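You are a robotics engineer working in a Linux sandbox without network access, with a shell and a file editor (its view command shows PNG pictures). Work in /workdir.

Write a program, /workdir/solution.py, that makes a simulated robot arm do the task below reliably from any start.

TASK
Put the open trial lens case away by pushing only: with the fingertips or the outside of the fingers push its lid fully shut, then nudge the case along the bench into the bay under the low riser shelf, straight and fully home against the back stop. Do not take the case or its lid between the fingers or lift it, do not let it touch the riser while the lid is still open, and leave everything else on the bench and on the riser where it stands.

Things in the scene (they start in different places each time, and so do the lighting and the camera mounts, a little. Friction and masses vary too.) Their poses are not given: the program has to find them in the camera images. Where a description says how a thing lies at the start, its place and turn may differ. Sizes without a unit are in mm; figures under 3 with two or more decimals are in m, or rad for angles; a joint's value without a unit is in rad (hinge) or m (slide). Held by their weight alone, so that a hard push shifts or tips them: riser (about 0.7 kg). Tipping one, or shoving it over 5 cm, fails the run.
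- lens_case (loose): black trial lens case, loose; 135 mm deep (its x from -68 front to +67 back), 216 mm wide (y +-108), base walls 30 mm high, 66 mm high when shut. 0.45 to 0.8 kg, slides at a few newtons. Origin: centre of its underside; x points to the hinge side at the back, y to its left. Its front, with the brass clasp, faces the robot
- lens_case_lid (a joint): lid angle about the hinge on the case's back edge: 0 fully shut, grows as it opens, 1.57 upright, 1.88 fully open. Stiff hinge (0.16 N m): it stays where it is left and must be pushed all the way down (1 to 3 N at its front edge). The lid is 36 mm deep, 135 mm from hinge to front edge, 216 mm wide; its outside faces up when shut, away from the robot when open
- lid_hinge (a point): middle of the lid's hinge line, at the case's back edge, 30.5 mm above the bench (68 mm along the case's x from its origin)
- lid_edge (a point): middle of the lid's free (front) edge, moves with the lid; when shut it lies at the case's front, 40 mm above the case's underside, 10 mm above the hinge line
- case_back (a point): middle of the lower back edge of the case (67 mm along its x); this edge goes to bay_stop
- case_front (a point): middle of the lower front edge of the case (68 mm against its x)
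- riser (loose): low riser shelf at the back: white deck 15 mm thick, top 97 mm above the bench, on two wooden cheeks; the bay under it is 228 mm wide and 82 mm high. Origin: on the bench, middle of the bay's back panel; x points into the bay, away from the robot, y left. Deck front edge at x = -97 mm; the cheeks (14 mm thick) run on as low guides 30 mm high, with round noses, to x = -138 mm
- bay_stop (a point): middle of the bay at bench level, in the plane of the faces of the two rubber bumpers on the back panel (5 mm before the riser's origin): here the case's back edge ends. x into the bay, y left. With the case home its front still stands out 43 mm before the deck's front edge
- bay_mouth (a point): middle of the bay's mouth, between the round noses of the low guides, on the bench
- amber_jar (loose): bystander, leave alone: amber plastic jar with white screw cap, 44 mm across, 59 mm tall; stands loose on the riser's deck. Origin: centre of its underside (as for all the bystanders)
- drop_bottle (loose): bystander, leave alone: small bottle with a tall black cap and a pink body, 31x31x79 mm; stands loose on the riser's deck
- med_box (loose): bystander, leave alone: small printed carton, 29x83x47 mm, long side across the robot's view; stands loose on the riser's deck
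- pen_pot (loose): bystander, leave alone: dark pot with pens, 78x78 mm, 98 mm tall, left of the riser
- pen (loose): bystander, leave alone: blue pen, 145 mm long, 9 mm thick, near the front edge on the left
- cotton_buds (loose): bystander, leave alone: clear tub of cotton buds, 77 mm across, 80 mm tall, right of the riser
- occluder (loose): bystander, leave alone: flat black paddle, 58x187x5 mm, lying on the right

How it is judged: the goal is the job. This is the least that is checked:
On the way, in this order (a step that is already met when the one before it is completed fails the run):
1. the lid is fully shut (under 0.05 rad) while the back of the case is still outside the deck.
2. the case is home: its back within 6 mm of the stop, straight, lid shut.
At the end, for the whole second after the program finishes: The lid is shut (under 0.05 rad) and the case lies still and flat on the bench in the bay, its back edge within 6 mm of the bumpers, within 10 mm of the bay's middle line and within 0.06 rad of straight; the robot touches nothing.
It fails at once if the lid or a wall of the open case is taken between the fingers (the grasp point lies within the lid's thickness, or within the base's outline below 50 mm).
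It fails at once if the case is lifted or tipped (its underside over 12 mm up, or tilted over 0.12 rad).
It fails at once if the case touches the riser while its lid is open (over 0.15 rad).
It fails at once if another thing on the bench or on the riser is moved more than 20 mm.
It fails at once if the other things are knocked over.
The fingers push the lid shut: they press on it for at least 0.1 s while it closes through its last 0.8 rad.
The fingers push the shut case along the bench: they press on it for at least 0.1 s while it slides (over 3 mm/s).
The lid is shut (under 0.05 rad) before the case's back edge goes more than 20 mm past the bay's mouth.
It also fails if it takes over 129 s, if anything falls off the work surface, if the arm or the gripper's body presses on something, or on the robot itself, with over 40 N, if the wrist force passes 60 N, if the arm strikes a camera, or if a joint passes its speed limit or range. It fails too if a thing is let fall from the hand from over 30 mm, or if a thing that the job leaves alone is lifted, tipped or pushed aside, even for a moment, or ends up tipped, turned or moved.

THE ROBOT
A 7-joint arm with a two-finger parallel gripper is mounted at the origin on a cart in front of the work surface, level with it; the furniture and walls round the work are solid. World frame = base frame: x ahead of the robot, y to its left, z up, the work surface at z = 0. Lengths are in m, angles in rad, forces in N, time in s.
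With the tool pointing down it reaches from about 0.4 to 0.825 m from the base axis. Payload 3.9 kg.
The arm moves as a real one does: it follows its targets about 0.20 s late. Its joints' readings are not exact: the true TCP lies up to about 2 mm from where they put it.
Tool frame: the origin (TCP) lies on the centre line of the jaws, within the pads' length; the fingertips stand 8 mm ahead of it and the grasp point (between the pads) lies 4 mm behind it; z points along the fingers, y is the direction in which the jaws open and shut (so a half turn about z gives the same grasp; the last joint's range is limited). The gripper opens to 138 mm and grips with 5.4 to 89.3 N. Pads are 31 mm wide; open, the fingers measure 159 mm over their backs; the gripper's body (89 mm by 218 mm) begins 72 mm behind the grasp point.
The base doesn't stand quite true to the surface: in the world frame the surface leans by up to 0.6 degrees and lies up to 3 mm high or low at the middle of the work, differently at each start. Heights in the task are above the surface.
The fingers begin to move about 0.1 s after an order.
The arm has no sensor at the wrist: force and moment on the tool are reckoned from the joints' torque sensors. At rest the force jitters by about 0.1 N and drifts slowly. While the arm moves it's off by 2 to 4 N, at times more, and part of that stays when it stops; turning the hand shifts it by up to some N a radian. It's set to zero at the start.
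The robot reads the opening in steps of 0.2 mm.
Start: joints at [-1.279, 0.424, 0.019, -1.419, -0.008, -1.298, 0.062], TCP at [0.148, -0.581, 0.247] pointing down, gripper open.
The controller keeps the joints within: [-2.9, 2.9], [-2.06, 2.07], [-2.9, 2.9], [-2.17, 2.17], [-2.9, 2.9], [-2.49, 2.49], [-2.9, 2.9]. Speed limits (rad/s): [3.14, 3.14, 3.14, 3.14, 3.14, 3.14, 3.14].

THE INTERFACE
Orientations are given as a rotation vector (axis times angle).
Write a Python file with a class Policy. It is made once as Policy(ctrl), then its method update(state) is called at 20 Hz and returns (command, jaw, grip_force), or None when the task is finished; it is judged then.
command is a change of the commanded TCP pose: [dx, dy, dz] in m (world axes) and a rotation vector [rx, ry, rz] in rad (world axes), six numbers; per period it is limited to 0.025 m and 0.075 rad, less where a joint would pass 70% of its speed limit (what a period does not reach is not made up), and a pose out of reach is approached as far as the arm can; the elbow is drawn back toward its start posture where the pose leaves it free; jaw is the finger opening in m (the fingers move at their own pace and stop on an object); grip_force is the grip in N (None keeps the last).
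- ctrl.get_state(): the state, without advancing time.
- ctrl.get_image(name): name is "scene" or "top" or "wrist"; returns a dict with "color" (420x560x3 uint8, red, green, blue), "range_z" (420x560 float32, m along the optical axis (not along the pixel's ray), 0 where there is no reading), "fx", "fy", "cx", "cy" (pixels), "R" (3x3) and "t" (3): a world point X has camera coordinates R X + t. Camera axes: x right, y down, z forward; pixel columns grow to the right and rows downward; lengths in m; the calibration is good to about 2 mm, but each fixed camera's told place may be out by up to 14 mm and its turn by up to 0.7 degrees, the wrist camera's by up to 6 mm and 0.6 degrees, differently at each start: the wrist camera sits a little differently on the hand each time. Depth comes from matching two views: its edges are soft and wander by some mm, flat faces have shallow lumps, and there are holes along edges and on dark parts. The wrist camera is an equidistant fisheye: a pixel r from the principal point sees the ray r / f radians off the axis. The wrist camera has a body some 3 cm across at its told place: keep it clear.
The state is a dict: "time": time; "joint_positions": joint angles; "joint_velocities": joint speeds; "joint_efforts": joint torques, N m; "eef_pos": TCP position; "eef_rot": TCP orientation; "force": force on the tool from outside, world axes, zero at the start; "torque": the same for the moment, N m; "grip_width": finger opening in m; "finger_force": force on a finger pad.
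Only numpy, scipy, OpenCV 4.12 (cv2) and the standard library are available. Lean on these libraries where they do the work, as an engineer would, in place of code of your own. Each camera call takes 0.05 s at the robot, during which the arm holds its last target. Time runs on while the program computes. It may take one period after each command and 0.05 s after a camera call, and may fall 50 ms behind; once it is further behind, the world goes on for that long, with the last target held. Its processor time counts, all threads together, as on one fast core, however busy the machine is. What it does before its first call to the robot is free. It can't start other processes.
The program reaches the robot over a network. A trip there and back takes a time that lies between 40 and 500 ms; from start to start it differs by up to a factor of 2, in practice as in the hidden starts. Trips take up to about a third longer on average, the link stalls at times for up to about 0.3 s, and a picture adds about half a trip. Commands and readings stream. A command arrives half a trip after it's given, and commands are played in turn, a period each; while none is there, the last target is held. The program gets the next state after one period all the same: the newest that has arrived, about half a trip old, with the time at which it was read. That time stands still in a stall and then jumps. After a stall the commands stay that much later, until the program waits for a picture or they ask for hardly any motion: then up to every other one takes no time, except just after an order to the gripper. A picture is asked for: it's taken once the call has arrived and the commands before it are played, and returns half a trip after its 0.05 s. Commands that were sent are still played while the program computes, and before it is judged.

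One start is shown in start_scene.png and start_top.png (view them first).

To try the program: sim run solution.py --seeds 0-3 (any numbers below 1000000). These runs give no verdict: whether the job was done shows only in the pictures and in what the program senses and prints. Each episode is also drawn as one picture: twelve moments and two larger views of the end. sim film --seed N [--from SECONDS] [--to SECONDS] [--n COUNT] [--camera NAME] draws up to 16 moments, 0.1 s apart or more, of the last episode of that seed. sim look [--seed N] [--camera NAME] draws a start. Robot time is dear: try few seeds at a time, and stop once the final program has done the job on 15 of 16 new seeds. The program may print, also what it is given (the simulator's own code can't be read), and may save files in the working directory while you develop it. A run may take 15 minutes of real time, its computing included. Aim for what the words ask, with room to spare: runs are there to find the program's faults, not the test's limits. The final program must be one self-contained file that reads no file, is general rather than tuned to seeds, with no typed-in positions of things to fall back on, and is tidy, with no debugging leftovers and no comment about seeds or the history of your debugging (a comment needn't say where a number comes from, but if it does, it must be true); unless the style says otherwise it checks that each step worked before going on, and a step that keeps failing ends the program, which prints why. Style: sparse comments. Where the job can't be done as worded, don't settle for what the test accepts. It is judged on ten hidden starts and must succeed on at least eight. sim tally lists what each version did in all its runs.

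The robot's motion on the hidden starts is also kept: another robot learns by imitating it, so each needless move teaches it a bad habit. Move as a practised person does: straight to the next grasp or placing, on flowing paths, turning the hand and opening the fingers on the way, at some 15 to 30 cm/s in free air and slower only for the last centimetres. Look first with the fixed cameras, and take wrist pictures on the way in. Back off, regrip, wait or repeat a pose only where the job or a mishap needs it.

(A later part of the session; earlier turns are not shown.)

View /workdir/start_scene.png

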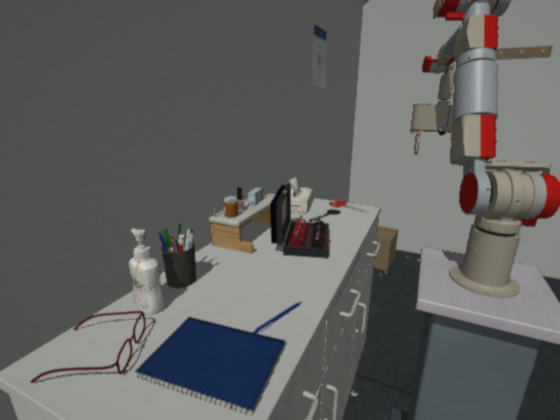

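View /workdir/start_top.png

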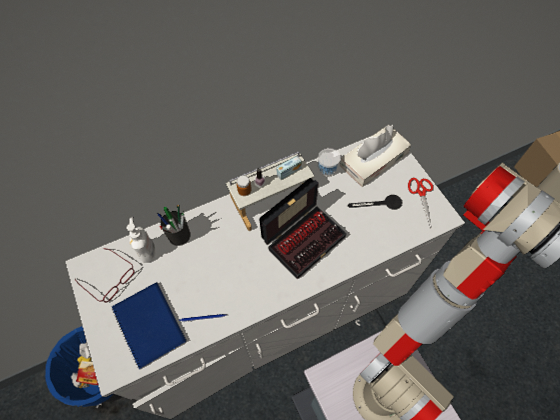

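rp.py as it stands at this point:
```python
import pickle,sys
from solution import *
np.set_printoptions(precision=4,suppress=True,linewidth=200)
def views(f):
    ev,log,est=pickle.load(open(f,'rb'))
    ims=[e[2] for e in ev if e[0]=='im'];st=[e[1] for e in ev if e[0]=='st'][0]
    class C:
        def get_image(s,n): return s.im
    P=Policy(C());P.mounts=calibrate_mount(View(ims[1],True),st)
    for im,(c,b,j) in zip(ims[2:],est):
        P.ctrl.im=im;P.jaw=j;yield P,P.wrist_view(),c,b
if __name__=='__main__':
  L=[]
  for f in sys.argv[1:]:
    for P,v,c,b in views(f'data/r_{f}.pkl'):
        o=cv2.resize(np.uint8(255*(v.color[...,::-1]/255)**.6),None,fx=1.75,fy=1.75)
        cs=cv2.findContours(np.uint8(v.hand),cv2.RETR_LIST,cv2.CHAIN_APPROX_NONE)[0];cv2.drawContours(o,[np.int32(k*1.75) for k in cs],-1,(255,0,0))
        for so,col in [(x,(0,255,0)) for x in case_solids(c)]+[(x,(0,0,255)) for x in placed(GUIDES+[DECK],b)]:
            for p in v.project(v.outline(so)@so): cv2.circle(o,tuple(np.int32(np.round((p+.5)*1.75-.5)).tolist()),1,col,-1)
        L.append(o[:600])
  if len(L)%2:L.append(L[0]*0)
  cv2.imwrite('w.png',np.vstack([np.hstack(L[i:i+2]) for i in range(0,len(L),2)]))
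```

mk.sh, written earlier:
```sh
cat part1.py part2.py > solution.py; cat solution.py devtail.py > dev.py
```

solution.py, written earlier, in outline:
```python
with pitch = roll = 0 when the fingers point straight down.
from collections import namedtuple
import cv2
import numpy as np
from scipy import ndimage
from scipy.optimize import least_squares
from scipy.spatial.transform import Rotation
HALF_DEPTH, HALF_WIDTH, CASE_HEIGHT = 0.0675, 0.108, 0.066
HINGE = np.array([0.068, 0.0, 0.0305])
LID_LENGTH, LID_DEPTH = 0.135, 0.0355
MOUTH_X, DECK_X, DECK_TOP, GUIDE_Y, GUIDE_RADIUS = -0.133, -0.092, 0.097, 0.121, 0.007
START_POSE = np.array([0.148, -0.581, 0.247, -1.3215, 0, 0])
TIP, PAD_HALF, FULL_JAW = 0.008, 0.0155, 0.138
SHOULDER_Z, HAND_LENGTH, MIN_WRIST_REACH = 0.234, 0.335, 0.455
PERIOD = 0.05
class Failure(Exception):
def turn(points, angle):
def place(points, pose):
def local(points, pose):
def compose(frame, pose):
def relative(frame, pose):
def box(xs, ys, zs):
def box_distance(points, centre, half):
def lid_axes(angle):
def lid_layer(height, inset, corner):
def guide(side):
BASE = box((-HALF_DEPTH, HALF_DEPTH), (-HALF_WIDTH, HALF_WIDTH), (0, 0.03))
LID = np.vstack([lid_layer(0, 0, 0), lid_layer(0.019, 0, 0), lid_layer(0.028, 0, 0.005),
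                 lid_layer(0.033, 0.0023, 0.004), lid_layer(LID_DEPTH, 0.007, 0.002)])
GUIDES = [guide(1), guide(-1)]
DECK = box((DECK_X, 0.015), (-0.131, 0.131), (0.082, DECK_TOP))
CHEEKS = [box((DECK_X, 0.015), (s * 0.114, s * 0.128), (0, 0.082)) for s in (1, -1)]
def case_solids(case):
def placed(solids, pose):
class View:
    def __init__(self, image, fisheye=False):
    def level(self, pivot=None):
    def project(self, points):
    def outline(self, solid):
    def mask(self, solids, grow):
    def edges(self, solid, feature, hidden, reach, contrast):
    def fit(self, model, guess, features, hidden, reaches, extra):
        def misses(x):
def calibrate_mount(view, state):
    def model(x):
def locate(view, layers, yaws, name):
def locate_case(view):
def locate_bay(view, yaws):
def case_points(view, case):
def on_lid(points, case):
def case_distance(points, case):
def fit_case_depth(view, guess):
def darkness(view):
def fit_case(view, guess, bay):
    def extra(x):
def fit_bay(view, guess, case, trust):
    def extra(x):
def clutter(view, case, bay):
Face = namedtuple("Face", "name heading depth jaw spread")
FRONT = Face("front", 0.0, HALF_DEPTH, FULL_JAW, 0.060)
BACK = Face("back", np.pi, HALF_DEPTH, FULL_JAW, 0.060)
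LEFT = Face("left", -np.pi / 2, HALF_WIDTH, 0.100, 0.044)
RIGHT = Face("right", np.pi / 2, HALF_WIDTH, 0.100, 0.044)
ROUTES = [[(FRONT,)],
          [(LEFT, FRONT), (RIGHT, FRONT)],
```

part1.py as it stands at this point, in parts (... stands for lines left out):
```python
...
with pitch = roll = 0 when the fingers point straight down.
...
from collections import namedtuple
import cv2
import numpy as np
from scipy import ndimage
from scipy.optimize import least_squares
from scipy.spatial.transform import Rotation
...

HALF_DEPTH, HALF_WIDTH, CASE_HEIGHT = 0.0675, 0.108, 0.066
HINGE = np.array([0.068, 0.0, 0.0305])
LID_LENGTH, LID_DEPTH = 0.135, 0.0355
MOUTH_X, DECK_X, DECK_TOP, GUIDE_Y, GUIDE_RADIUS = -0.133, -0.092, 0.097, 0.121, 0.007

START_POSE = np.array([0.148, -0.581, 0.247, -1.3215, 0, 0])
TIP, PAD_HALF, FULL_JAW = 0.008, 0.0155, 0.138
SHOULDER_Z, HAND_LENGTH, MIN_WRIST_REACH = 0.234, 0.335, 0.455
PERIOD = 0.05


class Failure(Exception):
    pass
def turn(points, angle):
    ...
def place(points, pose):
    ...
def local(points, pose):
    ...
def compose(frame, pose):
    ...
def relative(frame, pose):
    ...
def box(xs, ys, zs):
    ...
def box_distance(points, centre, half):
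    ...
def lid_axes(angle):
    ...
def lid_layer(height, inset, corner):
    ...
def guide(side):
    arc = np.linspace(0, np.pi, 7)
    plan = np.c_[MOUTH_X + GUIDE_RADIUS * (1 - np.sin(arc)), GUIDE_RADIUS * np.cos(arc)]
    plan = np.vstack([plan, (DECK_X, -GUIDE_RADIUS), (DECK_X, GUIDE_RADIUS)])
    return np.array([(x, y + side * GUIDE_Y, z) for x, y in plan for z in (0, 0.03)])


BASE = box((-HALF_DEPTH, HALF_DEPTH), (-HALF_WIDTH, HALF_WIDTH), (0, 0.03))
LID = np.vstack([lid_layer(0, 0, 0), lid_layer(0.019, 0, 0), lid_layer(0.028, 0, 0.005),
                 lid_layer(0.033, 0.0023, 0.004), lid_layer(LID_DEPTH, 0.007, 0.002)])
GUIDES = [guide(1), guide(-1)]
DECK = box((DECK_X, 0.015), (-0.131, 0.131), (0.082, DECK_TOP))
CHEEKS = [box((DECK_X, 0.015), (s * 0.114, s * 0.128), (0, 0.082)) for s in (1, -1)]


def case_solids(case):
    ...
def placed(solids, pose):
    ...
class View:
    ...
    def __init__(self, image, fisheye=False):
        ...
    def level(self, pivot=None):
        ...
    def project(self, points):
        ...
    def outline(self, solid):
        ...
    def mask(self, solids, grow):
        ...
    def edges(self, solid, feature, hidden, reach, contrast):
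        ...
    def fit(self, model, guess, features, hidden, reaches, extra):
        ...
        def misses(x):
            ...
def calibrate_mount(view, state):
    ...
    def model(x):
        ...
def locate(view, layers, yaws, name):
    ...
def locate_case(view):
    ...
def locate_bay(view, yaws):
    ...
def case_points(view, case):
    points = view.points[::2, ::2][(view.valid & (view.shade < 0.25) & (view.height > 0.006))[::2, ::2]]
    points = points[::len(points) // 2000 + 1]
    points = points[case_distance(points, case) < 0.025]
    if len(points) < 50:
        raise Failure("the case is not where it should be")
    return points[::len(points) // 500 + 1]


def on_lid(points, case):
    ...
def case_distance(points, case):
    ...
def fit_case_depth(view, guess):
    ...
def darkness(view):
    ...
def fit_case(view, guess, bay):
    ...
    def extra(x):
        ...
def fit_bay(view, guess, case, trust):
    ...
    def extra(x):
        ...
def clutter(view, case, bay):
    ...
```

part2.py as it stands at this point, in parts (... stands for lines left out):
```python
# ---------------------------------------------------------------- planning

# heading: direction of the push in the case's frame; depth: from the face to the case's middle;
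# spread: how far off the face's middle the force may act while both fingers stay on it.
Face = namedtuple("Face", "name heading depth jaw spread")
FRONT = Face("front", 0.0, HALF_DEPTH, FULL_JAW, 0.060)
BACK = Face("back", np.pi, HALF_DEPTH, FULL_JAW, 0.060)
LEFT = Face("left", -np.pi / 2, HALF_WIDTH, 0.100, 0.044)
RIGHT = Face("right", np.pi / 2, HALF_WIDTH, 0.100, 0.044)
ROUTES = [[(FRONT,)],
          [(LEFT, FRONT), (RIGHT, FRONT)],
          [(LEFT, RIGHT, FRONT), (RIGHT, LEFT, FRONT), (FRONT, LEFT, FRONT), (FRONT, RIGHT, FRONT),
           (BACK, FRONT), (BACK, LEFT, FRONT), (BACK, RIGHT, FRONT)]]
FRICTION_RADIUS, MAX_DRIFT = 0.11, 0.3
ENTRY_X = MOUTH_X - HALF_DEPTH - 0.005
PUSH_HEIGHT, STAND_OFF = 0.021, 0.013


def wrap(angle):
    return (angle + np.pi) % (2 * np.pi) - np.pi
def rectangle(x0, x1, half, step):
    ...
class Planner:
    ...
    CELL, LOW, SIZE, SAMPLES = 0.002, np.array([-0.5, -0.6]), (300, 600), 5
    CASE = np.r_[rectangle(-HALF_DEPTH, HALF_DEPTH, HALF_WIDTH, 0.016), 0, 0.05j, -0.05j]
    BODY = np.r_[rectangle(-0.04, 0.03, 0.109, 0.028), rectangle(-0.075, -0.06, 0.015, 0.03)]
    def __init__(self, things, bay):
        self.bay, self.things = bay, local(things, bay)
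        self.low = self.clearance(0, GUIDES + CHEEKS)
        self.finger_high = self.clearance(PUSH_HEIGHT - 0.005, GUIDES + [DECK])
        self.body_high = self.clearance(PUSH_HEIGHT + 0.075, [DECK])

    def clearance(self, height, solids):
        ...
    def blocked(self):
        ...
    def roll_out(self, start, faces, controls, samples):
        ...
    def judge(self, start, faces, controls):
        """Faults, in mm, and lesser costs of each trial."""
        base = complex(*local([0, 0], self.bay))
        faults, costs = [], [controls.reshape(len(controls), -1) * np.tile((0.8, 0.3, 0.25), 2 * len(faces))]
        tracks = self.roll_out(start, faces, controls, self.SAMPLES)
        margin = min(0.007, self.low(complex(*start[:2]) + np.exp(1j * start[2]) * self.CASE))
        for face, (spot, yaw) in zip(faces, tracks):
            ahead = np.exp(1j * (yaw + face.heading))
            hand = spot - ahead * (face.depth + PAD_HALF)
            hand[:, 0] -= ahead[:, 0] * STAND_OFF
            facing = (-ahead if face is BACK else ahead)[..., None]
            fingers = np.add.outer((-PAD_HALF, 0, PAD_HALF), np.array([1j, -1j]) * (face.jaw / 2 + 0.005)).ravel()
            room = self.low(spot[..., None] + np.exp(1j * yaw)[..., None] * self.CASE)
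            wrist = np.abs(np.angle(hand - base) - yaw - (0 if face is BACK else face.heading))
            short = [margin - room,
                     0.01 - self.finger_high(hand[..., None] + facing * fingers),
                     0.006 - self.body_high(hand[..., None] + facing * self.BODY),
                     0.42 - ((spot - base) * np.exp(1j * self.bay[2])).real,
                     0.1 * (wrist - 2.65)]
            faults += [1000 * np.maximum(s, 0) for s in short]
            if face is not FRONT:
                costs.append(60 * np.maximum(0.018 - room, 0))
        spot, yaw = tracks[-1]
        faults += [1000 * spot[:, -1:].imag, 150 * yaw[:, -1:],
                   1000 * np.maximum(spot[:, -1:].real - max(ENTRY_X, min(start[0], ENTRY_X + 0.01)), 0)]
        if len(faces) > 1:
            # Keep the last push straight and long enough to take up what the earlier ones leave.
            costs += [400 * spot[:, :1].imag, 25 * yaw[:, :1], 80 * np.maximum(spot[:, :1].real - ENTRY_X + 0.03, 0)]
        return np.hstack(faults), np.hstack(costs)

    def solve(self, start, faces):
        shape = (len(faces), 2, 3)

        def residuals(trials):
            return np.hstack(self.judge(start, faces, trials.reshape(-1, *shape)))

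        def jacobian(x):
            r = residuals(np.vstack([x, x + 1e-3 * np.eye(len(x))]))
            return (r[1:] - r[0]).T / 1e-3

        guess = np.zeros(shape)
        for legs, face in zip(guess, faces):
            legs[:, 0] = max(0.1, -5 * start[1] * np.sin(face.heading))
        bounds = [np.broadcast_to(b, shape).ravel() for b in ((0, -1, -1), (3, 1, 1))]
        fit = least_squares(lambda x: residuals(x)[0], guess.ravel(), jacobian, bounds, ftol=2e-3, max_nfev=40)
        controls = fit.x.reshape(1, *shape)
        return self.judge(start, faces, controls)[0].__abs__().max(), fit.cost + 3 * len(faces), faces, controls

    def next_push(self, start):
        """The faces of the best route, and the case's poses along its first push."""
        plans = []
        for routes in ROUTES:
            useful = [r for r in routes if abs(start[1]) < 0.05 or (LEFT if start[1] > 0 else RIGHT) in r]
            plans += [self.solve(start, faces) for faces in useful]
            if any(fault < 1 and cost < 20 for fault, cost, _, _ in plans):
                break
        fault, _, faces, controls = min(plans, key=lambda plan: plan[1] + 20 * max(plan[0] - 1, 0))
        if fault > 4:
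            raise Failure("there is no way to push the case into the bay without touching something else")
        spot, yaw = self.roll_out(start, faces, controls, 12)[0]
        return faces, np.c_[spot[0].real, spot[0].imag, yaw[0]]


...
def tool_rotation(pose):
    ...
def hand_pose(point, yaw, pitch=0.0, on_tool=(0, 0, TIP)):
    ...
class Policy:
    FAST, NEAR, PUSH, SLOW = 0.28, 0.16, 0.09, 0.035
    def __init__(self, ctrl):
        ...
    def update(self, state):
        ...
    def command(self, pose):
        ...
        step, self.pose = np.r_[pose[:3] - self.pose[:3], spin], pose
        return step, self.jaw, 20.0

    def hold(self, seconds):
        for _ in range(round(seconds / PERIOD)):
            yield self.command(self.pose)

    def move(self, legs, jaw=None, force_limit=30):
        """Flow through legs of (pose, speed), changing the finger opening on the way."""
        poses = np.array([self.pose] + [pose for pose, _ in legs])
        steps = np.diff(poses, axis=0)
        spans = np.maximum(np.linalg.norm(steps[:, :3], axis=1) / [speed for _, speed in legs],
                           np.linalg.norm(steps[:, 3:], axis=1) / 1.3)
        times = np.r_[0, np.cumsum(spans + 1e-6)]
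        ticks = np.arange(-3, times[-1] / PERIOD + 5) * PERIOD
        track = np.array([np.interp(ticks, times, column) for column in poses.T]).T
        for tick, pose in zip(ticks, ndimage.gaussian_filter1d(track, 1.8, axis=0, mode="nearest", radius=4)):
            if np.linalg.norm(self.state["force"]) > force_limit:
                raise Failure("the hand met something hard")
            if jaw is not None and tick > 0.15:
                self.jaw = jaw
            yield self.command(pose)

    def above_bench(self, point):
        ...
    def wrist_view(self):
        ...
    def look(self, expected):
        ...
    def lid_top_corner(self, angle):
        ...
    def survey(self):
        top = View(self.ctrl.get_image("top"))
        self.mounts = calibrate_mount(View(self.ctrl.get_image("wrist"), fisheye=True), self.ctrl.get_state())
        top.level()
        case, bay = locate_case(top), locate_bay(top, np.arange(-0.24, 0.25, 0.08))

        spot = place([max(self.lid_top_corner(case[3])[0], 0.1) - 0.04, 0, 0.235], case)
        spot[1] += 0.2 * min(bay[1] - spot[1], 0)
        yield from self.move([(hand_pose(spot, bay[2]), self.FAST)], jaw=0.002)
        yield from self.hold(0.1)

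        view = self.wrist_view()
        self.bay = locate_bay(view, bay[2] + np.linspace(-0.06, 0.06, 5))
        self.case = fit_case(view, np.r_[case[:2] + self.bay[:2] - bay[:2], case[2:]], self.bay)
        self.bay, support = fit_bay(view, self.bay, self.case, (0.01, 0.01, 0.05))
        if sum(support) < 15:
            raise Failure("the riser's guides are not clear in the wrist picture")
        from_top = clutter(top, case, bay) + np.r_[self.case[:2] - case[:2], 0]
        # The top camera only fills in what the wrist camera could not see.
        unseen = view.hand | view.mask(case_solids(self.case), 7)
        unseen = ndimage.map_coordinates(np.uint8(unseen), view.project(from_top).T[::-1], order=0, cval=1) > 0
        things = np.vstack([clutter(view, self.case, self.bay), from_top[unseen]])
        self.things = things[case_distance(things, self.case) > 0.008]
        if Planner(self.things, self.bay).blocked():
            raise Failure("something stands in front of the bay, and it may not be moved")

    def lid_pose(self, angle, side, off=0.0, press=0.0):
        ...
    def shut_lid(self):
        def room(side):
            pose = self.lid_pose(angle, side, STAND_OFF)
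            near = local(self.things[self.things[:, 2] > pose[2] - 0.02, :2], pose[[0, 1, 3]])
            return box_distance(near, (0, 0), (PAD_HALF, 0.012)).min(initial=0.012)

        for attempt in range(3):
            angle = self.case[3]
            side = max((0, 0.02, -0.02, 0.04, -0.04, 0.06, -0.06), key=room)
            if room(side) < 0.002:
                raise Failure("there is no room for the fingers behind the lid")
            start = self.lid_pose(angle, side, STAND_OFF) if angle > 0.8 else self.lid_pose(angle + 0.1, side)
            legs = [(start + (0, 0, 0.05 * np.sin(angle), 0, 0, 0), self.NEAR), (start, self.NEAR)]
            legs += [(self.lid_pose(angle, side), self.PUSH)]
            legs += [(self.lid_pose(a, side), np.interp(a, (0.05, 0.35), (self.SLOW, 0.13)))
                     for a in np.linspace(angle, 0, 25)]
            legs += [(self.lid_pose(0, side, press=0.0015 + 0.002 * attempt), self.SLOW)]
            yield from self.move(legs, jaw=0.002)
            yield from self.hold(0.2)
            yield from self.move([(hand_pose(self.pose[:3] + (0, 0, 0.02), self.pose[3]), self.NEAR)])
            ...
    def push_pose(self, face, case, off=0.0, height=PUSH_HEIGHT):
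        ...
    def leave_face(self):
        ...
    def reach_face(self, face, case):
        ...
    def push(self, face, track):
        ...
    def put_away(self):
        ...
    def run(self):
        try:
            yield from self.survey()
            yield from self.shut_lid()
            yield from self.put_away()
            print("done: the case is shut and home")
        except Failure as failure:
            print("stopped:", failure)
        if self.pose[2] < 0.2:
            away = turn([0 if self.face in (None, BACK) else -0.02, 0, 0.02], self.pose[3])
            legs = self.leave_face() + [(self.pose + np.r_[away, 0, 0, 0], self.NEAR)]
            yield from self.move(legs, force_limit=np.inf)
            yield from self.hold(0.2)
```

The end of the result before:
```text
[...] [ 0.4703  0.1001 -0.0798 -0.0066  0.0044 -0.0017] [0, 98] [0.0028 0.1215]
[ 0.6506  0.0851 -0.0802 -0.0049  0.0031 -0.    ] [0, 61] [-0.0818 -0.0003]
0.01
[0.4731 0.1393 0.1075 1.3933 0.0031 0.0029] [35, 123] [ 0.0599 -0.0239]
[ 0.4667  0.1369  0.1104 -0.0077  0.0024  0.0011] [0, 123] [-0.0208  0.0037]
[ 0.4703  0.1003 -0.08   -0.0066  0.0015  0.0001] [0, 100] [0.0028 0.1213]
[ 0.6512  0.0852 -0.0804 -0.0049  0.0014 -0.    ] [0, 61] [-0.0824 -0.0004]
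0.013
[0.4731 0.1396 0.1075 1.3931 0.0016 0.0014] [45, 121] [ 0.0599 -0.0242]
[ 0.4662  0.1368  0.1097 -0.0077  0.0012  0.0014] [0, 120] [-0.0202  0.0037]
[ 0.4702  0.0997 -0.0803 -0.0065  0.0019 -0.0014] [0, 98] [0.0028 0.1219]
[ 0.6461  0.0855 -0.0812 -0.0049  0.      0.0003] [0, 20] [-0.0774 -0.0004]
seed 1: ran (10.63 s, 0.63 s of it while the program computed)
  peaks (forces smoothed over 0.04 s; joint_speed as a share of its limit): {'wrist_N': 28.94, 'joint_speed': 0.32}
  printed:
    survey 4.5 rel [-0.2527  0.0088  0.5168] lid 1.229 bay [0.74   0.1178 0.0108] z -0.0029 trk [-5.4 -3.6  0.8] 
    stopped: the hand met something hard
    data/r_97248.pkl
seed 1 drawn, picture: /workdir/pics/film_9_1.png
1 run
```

```bash
cd /workdir; python3 rp.py 97248; python3 - <<'E'
from rp import *
ev,log,est=pickle.load(open('data/r_97248.pkl','rb'))
for st,p in log[75:]: print(round(st['time'],2),local(p[:3],est[0][0]),local(st['eef_pos'],est[0][0]),st['force'].round(1),p[4:],Rotation.from_rotvec(st['eef_rot']).as_euler('ZYX')[1:])
for f in ('97248','38431'):
 for P,v,c,b in views(f'data/r_{f}.pkl'):
    p=local(v.points[v.valid],b);k=(abs(p[:,0]+.08)<.008)&(abs(p[:,1])<.11);print(np.median(p[k,2]) if k.any() else 0,v.bench_z,v.eye,P.mounts[1][0]-P.mounts[0][0])
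E
```

View /workdir/w.png

```text
5.36 [0.0663 0.0074 0.231 ] [0.0566 0.0082 0.2425] [1.5 4.8 1.1] [0. 0.] [-0.0005  3.1403]
5.42 [0.0706 0.0063 0.2257] [0.0567 0.0087 0.2425] [1.6 4.8 1.4] [0. 0.] [-0.0003  3.1408]
5.47 [0.075  0.0051 0.22  ] [0.0568 0.009  0.2424] [1.2 4.5 1.5] [0. 0.] [-0.0001  3.1409]
5.5 [0.0795 0.0038 0.2143] [0.0569 0.0091 0.2423] [1.2 4.4 1.3] [0. 0.] [0.     3.1408]
5.55 [0.0837 0.0027 0.2084] [0.0571 0.0091 0.2419] [1.5 4.7 1.2] [0. 0.] [0.0007 3.1406]
5.61 [0.0874 0.0017 0.2022] [0.0573 0.0091 0.2407] [0.4 4.8 1.1] [0. 0.] [0.0031 3.1395]
5.64 [0.0903 0.0009 0.1956] [0.0574 0.0093 0.2396] [0.2 4.3 1.2] [0. 0.] [0.0057 3.139 ]
5.71 [0.0922 0.0004 0.1886] [0.059  0.0099 0.2359] [0.3 3.9 0.3] [0. 0.] [0.01   3.1402]
5.76 [0.0932 0.0001 0.1811] [0.0624 0.0099 0.2323] [1.5 4.3 1.2] [0. 0.] [0.0096 3.1415]
5.82 [0.0935 0.     0.1734] [0.0664 0.0096 0.2274] [ 0.2  5.9 -0. ] [0. 0.] [ 0.0097 -3.1409]
5.86 [0.0933 0.     0.1661] [0.0693 0.0081 0.2233] [0.3 4.8 0.4] [0. 0.] [ 0.0097 -3.1409]
5.91 [0.0924 0.     0.1596] [0.0727 0.0055 0.2182] [0.9 6.4 0.1] [0. 0.] [0.0091 3.1414]
5.95 [ 0.0906 -0.      0.1547] [0.0755 0.0036 0.2141] [-0.1  5.9  0.2] [0. 0.] [0.009  3.1416]
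6.01 [0.0877 0.     0.1516] [0.0793 0.0014 0.2078] [0.3 5.4 0.3] [0. 0.] [ 0.0087 -3.1413]
6.07 [ 0.0837 -0.      0.1499] [ 0.0829 -0.0004  0.201 ] [1.6 5.8 0.2] [0. 0.] [ 0.0078 -3.1407]
6.12 [ 0.0787 -0.      0.149 ] [ 0.0865 -0.0016  0.1955] [-0.3  5.3 -0.5] [0. 0.] [ 0.0053 -3.1398]
6.17 [ 0.0731 -0.      0.1484] [ 0.0906 -0.0028  0.1903] [-0.6  5.4  1. ] [0. 0.] [ 0.0002 -3.1388]
6.18 [ 0.067  -0.      0.1476] [ 0.092  -0.0032  0.1885] [-0.2  5.5  0.8] [0. 0.] [-0.0022 -3.1389]
6.26 [0.0608 0.     0.1464] [ 0.096  -0.0037  0.1787] [1.4 7.4 0.7] [0. 0.] [-0.0094 -3.1395]
6.3 [ 0.0545 -0.      0.145 ] [ 0.095  -0.003   0.1727] [-0.6  6.9 -0.5] [0. 0.] [-0.0069 -3.1391]
6.36 [ 0.0483 -0.      0.1431] [ 0.0931 -0.0024  0.1652] [ 0.3  6.4 -0.7] [0. 0.] [-0.0047 -3.1395]
6.4 [ 0.0422 -0.      0.1409] [ 0.0911 -0.0023  0.161 ] [-0.4  6.6  0.2] [0. 0.] [-0.0035 -3.1408]
6.46 [ 0.0363 -0.      0.1384] [ 0.0876 -0.0024  0.1563] [1.2 6.  0.7] [0. 0.] [-0.0019  3.1401]
6.5 [ 0.0305 -0.      0.1356] [ 0.0845 -0.0017  0.1523] [2.8 5.7 0.5] [0. 0.] [0.0004 3.1412]
6.56 [ 0.0249 -0.      0.1324] [ 0.0787 -0.0006  0.1476] [ 2.7  8.1 -0.8] [0. 0.] [ 0.0044 -3.1401]
6.61 [ 0.0194 -0.      0.1288] [ 0.0746 -0.0005  0.1468] [3.4 7.2 2.9] [0. 0.] [ 0.002  -3.1408]
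6.67 [ 0.0142 -0.      0.125 ] [ 0.0683 -0.0004  0.1459] [2.5 7.1 4.2] [0. 0.] [0.0008 3.1415]
6.7 [ 0.0092 -0.      0.1209] [ 0.0642 -0.0004  0.1451] [0.9 6.1 3.7] [0. 0.] [0.0011 3.1415]
6.75 [ 0.0045 -0.      0.1166] [ 0.0581 -0.0004  0.1435] [1.5 5.9 2.9] [0. 0.] [0.0014 3.1413]
6.82 [ 0.0001 -0.      0.1121] [ 0.0502 -0.0005  0.1412] [1.9 7.3 3.1] [0. 0.] [0.0013 3.1411]
6.86 [-0.0039 -0.      0.1076] [ 0.0451 -0.0005  0.1394] [2.2 6.8 2.9] [0. 0.] [0.0015 3.141 ]
6.91 [-0.0074  0.      0.1032] [ 0.0391 -0.0006  0.1369] [1.3 5.9 2.5] [0. 0.] [0.0017 3.141 ]
6.96 [-0.0104 -0.      0.0991] [ 0.0333 -0.0006  0.1341] [2.1 6.1 3.9] [0. 0.] [0.0021 3.141 ]
7.01 [-0.0129 -0.      0.0953] [ 0.0275 -0.0007  0.131 ] [1.6 5.4 3.2] [0. 0.] [0.0026 3.1411]
7.06 [-0.015  -0.      0.0919] [ 0.0219 -0.0008  0.1275] [1.7 4.6 2. ] [0. 0.] [0.003  3.1413]
7.11 [-0.0167 -0.      0.0889] [ 0.0165 -0.0009  0.1238] [-0.   5.8  2. ] [0. 0.] [0.0033 3.1414]
7.16 [-0.0182 -0.      0.0862] [ 0.0115 -0.001   0.1198] [0.  5.9 1.2] [0. 0.] [0.0032 3.1414]
7.2 [-0.0193 -0.      0.0839] [ 0.0076 -0.001   0.1164] [0.6 5.  1.4] [0. 0.] [0.0031 3.1415]
7.27 [-0.0203 -0.      0.0818] [ 0.002  -0.001   0.1107] [0.4 5.2 1.1] [0. 0.] [ 0.002  -3.1416]
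7.31 [-0.0211 -0.      0.0799] [-0.0012 -0.0011  0.1073] [0.4 6.2 1.4] [0. 0.] [ 0.0014 -3.1414]
7.33 [-0.0219 -0.      0.0782] [-0.003  -0.0011  0.1053] [0.8 6.2 1.1] [0. 0.] [ 0.0012 -3.1414]
7.41 [-0.0225 -0.      0.0765] [-0.0079 -0.0008  0.1   ] [0.4 5.9 1.1] [0. 0.] [ 0.0004 -3.1414]
7.46 [-0.0231 -0.      0.0749] [-0.0104 -0.0008  0.097 ] [-0.3  6.4 -0. ] [0. 0.] [-0.001   3.1414]
7.51 [-0.0236  0.      0.0733] [-0.0125 -0.0007  0.0945] [-0.   6.5  0.9] [0. 0.] [-0.0025  3.1408]
7.56 [-0.024 -0.     0.072] [-0.0142 -0.0006  0.0924] [0.3 6.1 1.1] [0. 0.] [-0.0044  3.1402]
7.6 [-0.0243  0.      0.0709] [-0.0153 -0.0006  0.0906] [0.9 6.5 1. ] [0. 0.] [-0.0054  3.1398]
7.66 [-0.0244 -0.      0.0702] [-0.017  -0.0005  0.0875] [1.5 5.5 0.5] [0. 0.] [-0.0052  3.1399]
7.71 [-0.0245 -0.      0.0698] [-0.0183 -0.0004  0.0849] [1.7 6.1 1.2] [0. 0.] [-0.0045  3.1402]
7.76 [-0.0245 -0.      0.0697] [-0.0195 -0.0004  0.0825] [2.  5.8 2.1] [0. 0.] [-0.0038  3.1405]
7.82 [-0.0245 -0.      0.0696] [-0.0206 -0.0003  0.0798] [1.3 5.6 1.7] [0. 0.] [-0.0029  3.1409]
7.86 [-0.0245 -0.      0.0696] [-0.0214 -0.0003  0.078 ] [1.2 5.4 1.2] [0. 0.] [-0.0023  3.1411]
7.92 [-0.0245 -0.      0.0696] [-0.0222 -0.0001  0.0757] [0.7 4.9 0.8] [0. 0.] [-0.0015  3.1415]
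7.96 [-0.0245 -0.      0.0696] [-0.0228 -0.0001  0.0743] [1.6 4.5 1.3] [0. 0.] [-0.0009 -3.1412]
7.99 [-0.0245 -0.      0.0696] [-0.0229 -0.0001  0.074 ] [2.1 5.2 7.7] [0. 0.] [-0.0002 -3.1411]
8.07 [-0.0245 -0.      0.0696] [-0.0228 -0.      0.0738] [ 1.9  5.1 17.9] [0. 0.] [0.     3.1412]
8.11 [-0.0245 -0.      0.0698] [-0.0229 -0.      0.0738] [ 1.4  5.  21. ] [0. 0.] [-0.0003  3.1409]
8.16 [-0.0245 -0.      0.0704] [-0.0229 -0.      0.0737] [ 1.   5.3 24.4] [0. 0.] [-0.0007  3.1407]
8.21 [-0.0245 -0.      0.0719] [-0.0228 -0.      0.0737] [ 0.9  5.2 26.3] [0. 0.] [-0.0012  3.1404]
8.27 [-0.0245 -0.      0.075 ] [-0.0229 -0.      0.0737] [ 0.8  5.3 27.9] [0. 0.] [-0.0016  3.14  ]
8.31 [-0.0245 -0.      0.0795] [-0.0229 -0.0001  0.0737] [ 0.9  5.4 29.1] [0. 0.] [-0.0019  3.1397]
8.35 [-0.0245 -0.      0.0797] [-0.0229 -0.      0.0736] [ 1.   5.4 29.8] [0. 0.] [-0.0021  3.139 ]
8.4 [-0.0245 -0.      0.0802] [-0.0229 -0.      0.0736] [ 1.1  5.7 30.4] [0. 0.] [-0.0018  3.1374]
8.46 [-0.0245 -0.      0.0817] [-0.0229 -0.      0.0737] [ 1.4  5.  29.8] [0. 0.] [-0.0014  3.1346]
8.51 [-0.0245 -0.      0.0845] [-0.0229  0.0001  0.0737] [ 1.9  5.  29.4] [0. 0.] [-0.0019  3.134 ]
8.56 [-0.0245 -0.      0.0883] [-0.0229  0.      0.0737] [ 1.6  5.4 29.5] [0. 0.] [-0.0027  3.1344]
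8.61 [-0.0245 -0.      0.0924] [-0.0229  0.0001  0.0737] [ 1.7  5.1 26. ] [0. 0.] [-0.0029  3.1346]
8.66 [-0.0245 -0.      0.0958] [-0.0229 -0.      0.0738] [ 1.7  5.3 21.3] [0. 0.] [-0.0029  3.1352]
8.71 [-0.0245 -0.      0.098 ] [-0.0229  0.      0.0739] [ 4.1  5.1 14. ] [0. 0.] [-0.0024  3.1361]
8.76 [-0.0245 -0.      0.099 ] [-0.0231  0.0002  0.074 ] [4.9 5.5 8.1] [0. 0.] [-0.0014  3.1378]
8.81 [-0.0245 -0.      0.0994] [-0.0243  0.0008  0.0741] [4.4 5.5 3.6] [0. 0.] [0.002  3.1396]
8.84 [-0.0245 -0.      0.0995] [-0.0262  0.0027  0.0741] [2.6 4.  3.1] [0. 0.] [ 0.0063 -3.1387]
8.91 [-0.0245 -0.      0.0995] [-0.0305  0.0058  0.0756] [-0.4  5.4 -1.3] [0. 0.] [ 0.0189 -3.1333]
8.93 [-0.0245 -0.      0.0995] [-0.0315  0.0063  0.077 ] [-2.8  5.3 -1. ] [0. 0.] [ 0.0218 -3.1329]
9.01 [-0.0245 -0.      0.0995] [-0.0281  0.0062  0.083 ] [ 1.1  5.9 -1. ] [0. 0.] [ 0.014  -3.1358]
9.06 [-0.0245 -0.      0.0995] [-0.0249  0.006   0.0872] [1.1 6.1 0.3] [0. 0.] [ 0.0056 -3.1383]
9.11 [-0.0245 -0.      0.0995] [-0.023   0.0054  0.0907] [0.3 5.8 0.8] [0. 0.] [ 0.0006 -3.1393]
0.09674236386584101 -0.002867458069977508 [0.6058 0.1499 0.4153] [0.0017 0.0039 0.0033]
0.0962440063772562 0.0033104056914242484 [0.6172 0.115  0.4077] [ 0.0025 -0.0015  0.0042]
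0.00033588581338309977 0.002505753561090756 [0.5284 0.1476 0.2591] [ 0.0025 -0.0015  0.0042]
-4.527168181792324e-05 0.002651740016876248 [0.4768 0.1454 0.196 ] [ 0.0025 -0.0015  0.0042]
0.09617374063871945 0.0016738724513186698 [0.6451 0.0857 0.1977] [ 0.0025 -0.0015  0.0042]
```

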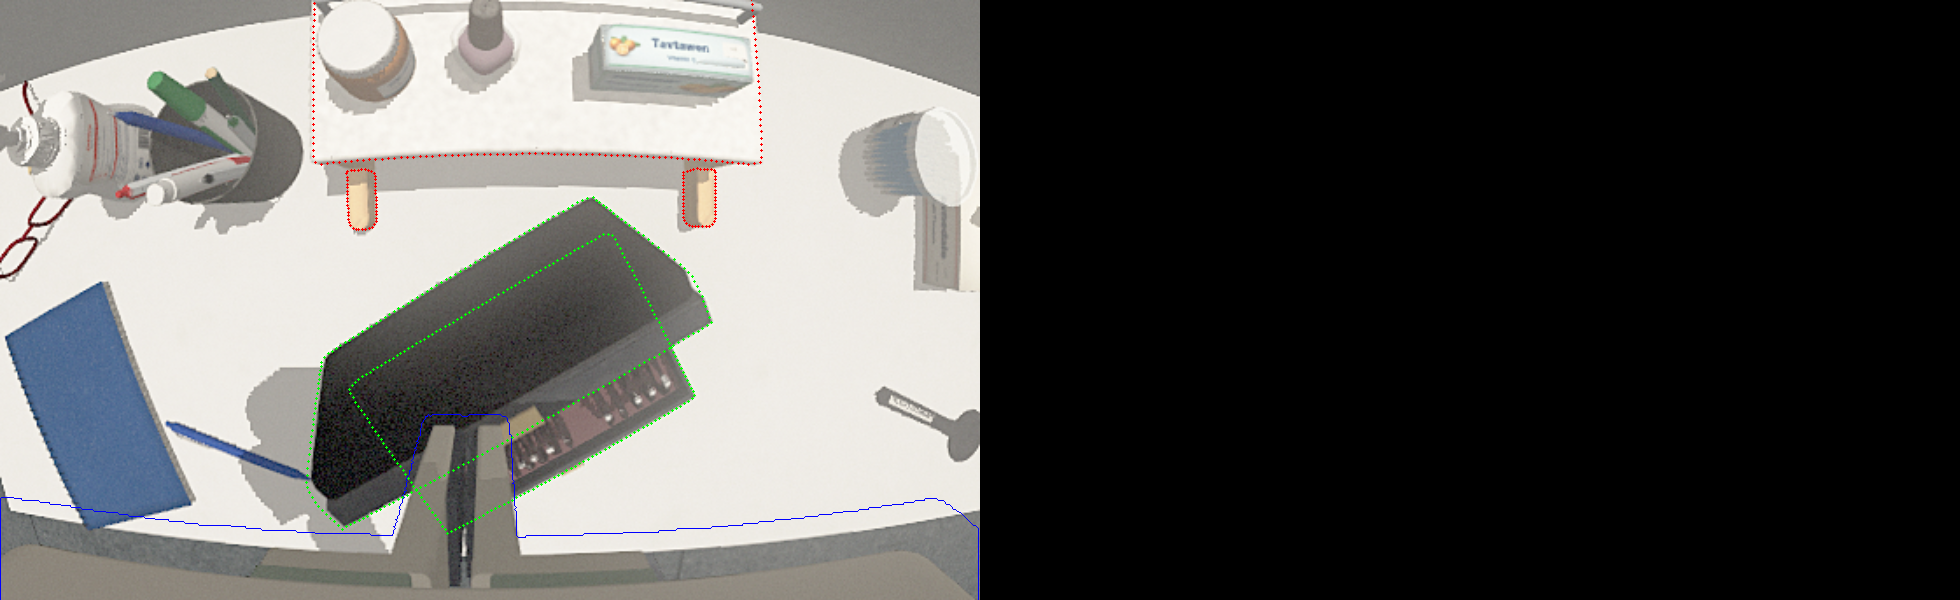

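```bash
cd /workdir; python3 - <<'E'
s=open('part1.py').read()
a=s.index("LID = np.vstack");b=s.index("GUIDES =")
s=s[:a]+"""LID = np.vstack([lid_layer(0, 0, 0), lid_layer(0.019, 0, 0), lid_layer(0.0255, 0.002, 0.006),
                 lid_layer(0.0303, 0.003, 0.005), lid_layer(0.0339, 0.0064, 0.004),
                 lid_layer(LID_DEPTH, 0.012, 0.001)])
"""+s[b:]
s=s.replace("""    points = view.points[::2, ::2][(view.valid & (view.shade < 0.25) & (view.height > 0.006))[::2, ::2]]
""","""    jump = cv2.morphologyEx(view.depth, cv2.MORPH_GRADIENT, np.ones((3, 3), np.uint8)) > 0.03 * view.depth
    points = view.points[view.valid & ~jump & (view.shade < 0.45) & (view.height > 0.006)]
""")
open('part1.py','w').write(s)
s=open('part2.py').read()
s=s.replace("press=0.0015 + 0.002 * attempt","press=0.002 * attempt - 0.0005").replace("np.linspace(angle, 0, 25)","np.linspace(angle, 0.02, 25)").replace("force_limit=30","force_limit=38")
s=s.replace("""            yield from self.hold(0.2)
            yield from self.move([(hand""","""            yield from self.hold(0.1)
            yield from self.move([(hand""")
open('part2.py','w').write(s)
e=open('exp.py').read();open('exptail.py','w').write(e[e.index('_Q=Policy'):])
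E
sh mk.sh; cat dev.py exptail.py > exp.py; sim run exp.py --seeds 1
```

```text
seed 1: ran (37.62 s, 1.4 s of it while the program computed)
  peaks (forces smoothed over 0.04 s; joint_speed as a share of its limit): {'wrist_N': 17.16, 'joint_speed': 0.48}
  printed:
    survey 4.3 rel [-0.2515  0.0088  0.5129] lid 1.223 bay [0.7401 0.1179 0.0116] z -0.0029 trk [-5.1 -3.2  0.8] 
    look 8.3 rel [-0.2535  0.0064  0.5161] lid 0.002 bay [0.7385 0.1164 0.0105] z -0.0022 trk [-1.1  2.  -9.4] 
    right 0.03 0.5 -8 lever 0.043 exp [-0.2788  0.0282  0.2761] 0.057826188084398024
    look 12.5 rel [-0.2725  0.0312  0.2771] lid 0.007 bay [0.7398 0.1165 0.0102] z -0.0024 trk [ 0.8  2.2 -0.4] [-0.0149  0.0069]
    right 0.03 0.7 -12 lever 0.070 exp [-0.2962  0.0589 -0.0829] 0.023840803105378835
    look 15.0 rel [-0.2853  0.058  -0.0855] lid 0.007 bay [0.7398 0.1149 0.0102] z -0.0018 trk [ 0.8 -0.5 -0.4] [-0.0148  0.0099]
    right 0.02 -0.5 11 lever -0.079 exp [-0.2758  0.0782  0.1345] 0.014532458920642253
    look 17.3 rel [-0.2758  0.075   0.1305] lid 0.009 bay [0.7393 0.1162 0.0103] z -0.0023 trk [ 0.2 -0.9 -0.6] [-0.0149 -0.0013]
    left 0.03 0 -5.5 lever 0.067 exp [-0.2744  0.0451 -0.0345] 0.017501685230043522
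    look 22.6 rel [-0.2771  0.0454 -0.0329] lid 0.009 bay [0.7367 0.1166 0.0105] z -0.0019 trk [-0.3 -0.5 -0.5] [-0.0148  0.0053]
    left 0.03 -0.35 0 lever 0.038 exp [-0.2886  0.0157 -0.0329] 0.03913543619890286
    look 24.4 rel [-0.2928  0.017  -0.0304] lid 0.010 bay [0.737  0.1164 0.0104] z -0.0018 trk [ 0.5  0.  -0.3] [-0.0148  0.0047]
    left 0.03 -0.8 13 lever -0.071 exp [-0.3114 -0.0163  0.3596] 0.06790435656096401
    look 27.0 rel [-0.3115 -0.0147  0.3588] lid 0.006 bay [0.7375 0.1156 0.0103] z -0.0013 trk [ 0.4 -0.3 -0.5] [-0.0147 -0.0004]
    left 0.02 0.3 -9 lever 0.076 exp [-0.3005 -0.0324  0.1788] 0.08004888166247227
    look 29.0 rel [-0.3007 -0.0319  0.1798] lid 0.007 bay [0.7378 0.116  0.0102] z -0.0015 trk [ 0.1 -0.3 -0.5] [-0.0148 -0.0001]
    front 0.02 0 -7 lever 0.085 exp [-0.2809 -0.0298  0.0398] 0.0777244365630587
    look 32.9 rel [-0.2839 -0.028   0.0424] lid 0.014 bay [0.7378 0.116  0.0102] z -0.0010 trk [-0.2  0.8 -0.6] [-0.0171 -0.0005]
    front 0.015 -0.5 11 lever -0.099 exp [-0.2681 -0.0336  0.2074] 0.047787218160221974
    look 34.7 rel [-0.2717 -0.0318  0.1944] lid 0.012 bay [0.7378 0.116  0.0102] z -0.0012 trk [ 0.2 -1.8 -0.8] [-0.0159 -0.0054]
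    done: the case is shut and home
    data/r_97248.pkl
seed 1 drawn, picture: /workdir/pics/film_10_1.png
1 run
```

```bash
cd /workdir; python3 - <<'E'
s=open('part1.py').read()
s=s.replace("TIP, PAD_HALF, FULL_JAW = 0.008, 0.0155, 0.138","TIP, PAD_HALF, FULL_JAW = 0.008, 0.0148, 0.138")
open('part1.py','w').write(s)
s=open('part2.py').read()
s=s.replace("FULL_JAW, 0.060","FULL_JAW, 0.066").replace("0.100, 0.044","0.100, 0.05").replace("= 0.11, 0.3","= 0.098, 0.42")
s=s.replace("self.clearance(PUSH_HEIGHT + 0.075, [DECK])","self.clearance(PUSH_HEIGHT + 0.08, [])")
s=s.replace("""        for legs, face in zip(guess, faces):
            legs[:, 0] = max(0.1, -5 * start[1] * np.sin(face.heading))
""","""        for legs, face in zip(guess, faces):
            legs[:, 0] = 0.05 + 0.25 * abs(start[2]) + max(0, -5 * start[1] * np.sin(face.heading))
        guess[..., 1:] = np.clip(start[2] / guess[..., 0].sum(), -0.9, 0.9)
""")
s=s.replace("""        return self.judge(start, faces, controls)[0].__abs__().max(), fit.cost + 3 * len(faces), faces, controls""",
"""        fault = np.abs(self.judge(start, faces, controls)[0]).max()
        return fault, fit.cost + 12 * (len(faces) - 1) + 6 * (BACK in faces), faces, controls""")
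s=s.replace("fault < 1 and cost < 20","fault < 1 and cost < 28")
s=s.replace("400 * spot[:, :1].imag, 25 * yaw[:, :1]","250 * spot[:, :1].imag, 15 * yaw[:, :1]")
open('part2.py','w').write(s)
E
sh mk.sh; cat > t4.py <<'E'
import time
from solution import *
np.set_printoptions(precision=3,suppress=True,linewidth=200)
rng=np.random.default_rng(0)
pl=Planner(np.array([[.67,y,.15] for y in np.arange(-.03,.2,.005)]),np.array([.73,.08,0]))
room=lambda q:pl.low(complex(*q[:2]) + np.exp(1j * q[2]) * pl.CASE)
for q in [(-.2535,.006,.516),(-.2475,.04,.166),(-.19,.25,.6),(-.23,-.22,.35),(-.23,-.22,-.3),(-.235,.012,.02),(-.207,.005,.02),(-.2,.009,.0),(-.18,.26,0),(-.19,-.25,0.1)]+[(rng.uniform(-.26,-.22),rng.normal()*.05,rng.uniform(-.4,.6)) for _ in range(40)]:
    q=np.array(q);t=time.time();o=f'{q} {room(q):.3f}'
    if room(q)<.0005: continue
    try:
        for i in range(5):
            f,tr=pl.next_push(q);q=tr[-1]+rng.normal(size=3)*(.002,.001,.004);o+=f" {''.join(x.name[0] for x in f)} {tr[-1].round(3)} r{min(map(room,tr))*1000:.0f} {time.time()-t:.2f}s";t=time.time()
            if len(f)==1:break
    except Failure as e:o+=' FAIL'
    print(o)
E
OMP_NUM_THREADS=1 python3 t4.py
```

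```text
[-0.254  0.006  0.516] 0.057 lf [-0.235 -0.013  0.273] r19 0.17s f [-0.205  0.001  0.006] r9 0.13s
[-0.247  0.04   0.166] 0.059 lf [-0.239 -0.     0.   ] r40 0.12s f [-0.226 -0.    -0.   ] r28 0.01s
[-0.19  0.25  0.6 ] 0.027 blf [-0.282  0.169  0.412] r15 0.46s lf [-0.257 -0.     0.   ] r51 0.06s f [-0.249  0.     0.   ] r50 0.01s
[-0.23 -0.22  0.35] 0.058 rf [-0.258 -0.     0.   ] r53 0.03s f [-0.247  0.     0.   ] r48 0.01s
[-0.23 -0.22 -0.3 ] 0.010 rf [-0.239 -0.     0.   ] r3 0.08s f [-0.221 -0.    -0.   ] r23 0.02s
[-0.235  0.012  0.02 ] 0.038 f [-0.205  0.    -0.   ] r10 0.02s
[-0.207  0.005  0.02 ] 0.010 lf [-0.209 -0.     0.017] r10 0.08s f [-0.205 -0.     0.   ] r10 0.03s
[-0.2    0.009  0.   ] 0.001 lf [-0.204 -0.     0.007] r1 0.07s f [-0.202 -0.001  0.001] r7 0.02s
[-0.18  0.26  0.  ] 0.024 blf [-0.22   0.251 -0.042] r20 0.34s lf [-0.235  0.    -0.   ] r26 0.01s f [-0.219  0.     0.   ] r21 0.01s
[-0.19 -0.25  0.1 ] 0.009 rf [-0.233 -0.001  0.015] r5 0.32s f [-0.215 -0.    -0.   ] r17 0.01s
[-0.235 -0.007 -0.359] 0.042 rf [-0.222  0.009 -0.177] r13 0.10s f [-0.205  0.    -0.   ] r10 0.04s
[-0.259 -0.027  0.513] 0.032 f [-0.205  0.     0.   ] r10 0.02s
[-0.236  0.047  0.144] 0.046 lf [-0.235  0.     0.   ] r36 0.09s f [-0.223 -0.     0.   ] r25 0.02s
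[-0.223 -0.031 -0.397] 0.049 frf [-0.201 -0.048 -0.15 ] r12 0.56s rf [-0.211  0.002 -0.036] r12 0.09s f [-0.205 -0.    -0.002] r10 0.01s
[-0.226 -0.011  0.33 ] 0.021 FAIL
[-0.253 -0.027  0.141] 0.039 f [-0.205 -0.     0.   ] r10 0.03s
[-0.248  0.052 -0.372] 0.014 lf [-0.271  0.    -0.001] r14 0.04s f [-0.256  0.     0.   ] r57 0.02s
[-0.255 -0.033  0.247] 0.031 f [-0.205 -0.     0.   ] r10 0.03s
[-0.235  0.005  0.597] 0.049 bf [-0.31  -0.008  0.122] r30 0.72s f [-0.28 -0.    0.  ] r80 0.63s
[-0.221 -0.023  0.25 ] 0.003 rf [-0.234  0.001  0.01 ] r3 0.52s f [-0.22  0.    0.  ] r22 0.01s
[-0.232 -0.01  -0.265] 0.039 rf [-0.223  0.003 -0.112] r18 0.09s f [-0.205 -0.    -0.   ] r10 0.02s
[-0.231  0.011 -0.09 ] 0.023 f [-0.205  0.    -0.   ] r10 0.02s
[-0.241 -0.006  0.534] 0.041 bf [-0.31  -0.012  0.165] r27 0.89s FAIL
[-0.246 -0.063 -0.078] 0.050 rf [-0.241 -0.    -0.   ] r42 0.05s f [-0.229  0.     0.   ] r31 0.02s
[-0.236  0.039 -0.008] 0.036 lf [-0.237  0.    -0.   ] r36 0.10s f [-0.222 -0.    -0.   ] r24 0.01s
[-0.224  0.073  0.223] 0.033 lf [-0.234 -0.     0.001] r21 0.06s f [-0.223  0.     0.   ] r25 0.01s
[-0.257  0.066  0.387] 0.068 lf [-0.235  0.     0.   ] r37 0.05s f [-0.219 -0.    -0.   ] r21 0.01s
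[-0.25  -0.    -0.341] 0.041 rf [-0.243  0.009 -0.227] r27 0.10s f [-0.206  0.    -0.   ] r10 0.03s
[-0.247  0.02   0.05 ] 0.052 f [-0.205  0.001 -0.001] r9 0.29s
[-0.228 -0.059 -0.348] 0.043 rf [-0.217  0.001 -0.027] r18 0.06s f [-0.206 -0.    -0.   ] r10 0.02s
[-0.244 -0.058 -0.309] 0.057 rf [-0.235 -0.    -0.001] r36 0.05s f [-0.225 -0.    -0.   ] r27 0.01s
[-0.237  0.016  0.272] 0.046 lf [-0.225 -0.002  0.07 ] r21 0.13s f [-0.206 -0.    -0.   ] r10 0.03s
[-0.252  0.066 -0.035] 0.050 lf [-0.254  0.    -0.   ] r50 0.03s f [-0.241  0.    -0.   ] r43 0.02s
[-0.256  0.003  0.527] 0.056 bf [-0.31  -0.009  0.178] r46 0.80s f [-0.29 -0.    0.  ] r91 0.43s
[-0.242 -0.031  0.1  ] 0.033 rf [-0.247 -0.     0.   ] r33 0.08s f [-0.244 -0.    -0.   ] r45 0.01s
[-0.243  0.091  0.595] 0.039 lf [-0.22  -0.001  0.023] r14 0.04s f [-0.206 -0.     0.   ] r10 0.01s
[-0.222  0.047  0.358] 0.042 lf [-0.21  -0.002  0.044] r11 0.08s f [-0.205 -0.     0.   ] r10 0.02s
[-0.24   0.009  0.386] 0.048 lf [-0.226 -0.008  0.185] r16 0.06s f [-0.205 -0.     0.   ] r10 0.01s
[-0.243 -0.055  0.311] 0.018 rf [-0.262 -0.     0.   ] r18 0.03s f [-0.255 -0.     0.   ] r56 0.01s
[-0.223  0.029  0.329] 0.048 lrf [-0.223 -0.017  0.227] r8 0.44s rf [-0.233  0.001  0.032] r7 0.08s f [-0.21  0.   -0.  ] r13 0.02s
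[-0.223  0.084 -0.385] 0.003 lf [-0.26  0.    0.  ] r3 0.08s f [-0.25 -0.   -0.  ] r51 0.01s
[-0.225 -0.022  0.557] 0.022 FAIL
[-0.254  0.052  0.49 ] 0.071 lf [-0.227 -0.     0.015] r28 0.08s f [-0.208 -0.    -0.   ] r12 0.02s
[-0.227 -0.067 -0.168] 0.034 rf [-0.235  0.    -0.   ] r29 0.10s f [-0.226 -0.     0.   ] r28 0.01s
[-0.228  0.049 -0.134] 0.018 lf [-0.235  0.    -0.   ] r18 0.09s f [-0.218  0.     0.   ] r20 0.03s
[-0.238  0.044  0.531] 0.062 bf [-0.307  0.     0.   ] r62 0.76s f [-0.297 -0.     0.   ] r98 0.01s
[-0.258  0.031  0.214] 0.067 lf [-0.248 -0.     0.   ] r48 0.19s f [-0.231 -0.    -0.   ] r32 0.01s
[-0.259 -0.029 -0.384] 0.073 rf [-0.238  0.001 -0.041] r36 0.12s f [-0.215 -0.    -0.   ] r17 0.02s
[-0.23   0.01   0.529] 0.049 flf [-0.196  0.04   0.124] r7 0.56s lrf [-0.211 -0.008  0.119] r7 0.63s rf [-0.218  0.002  0.028] r8 0.10s f [-0.205  0.     0.   ] r10 0.01s
[-0.257  0.071 -0.333] 0.033 lf [-0.279  0.    -0.   ] r33 0.04s f [-0.273  0.     0.   ] r74 0.01s
```

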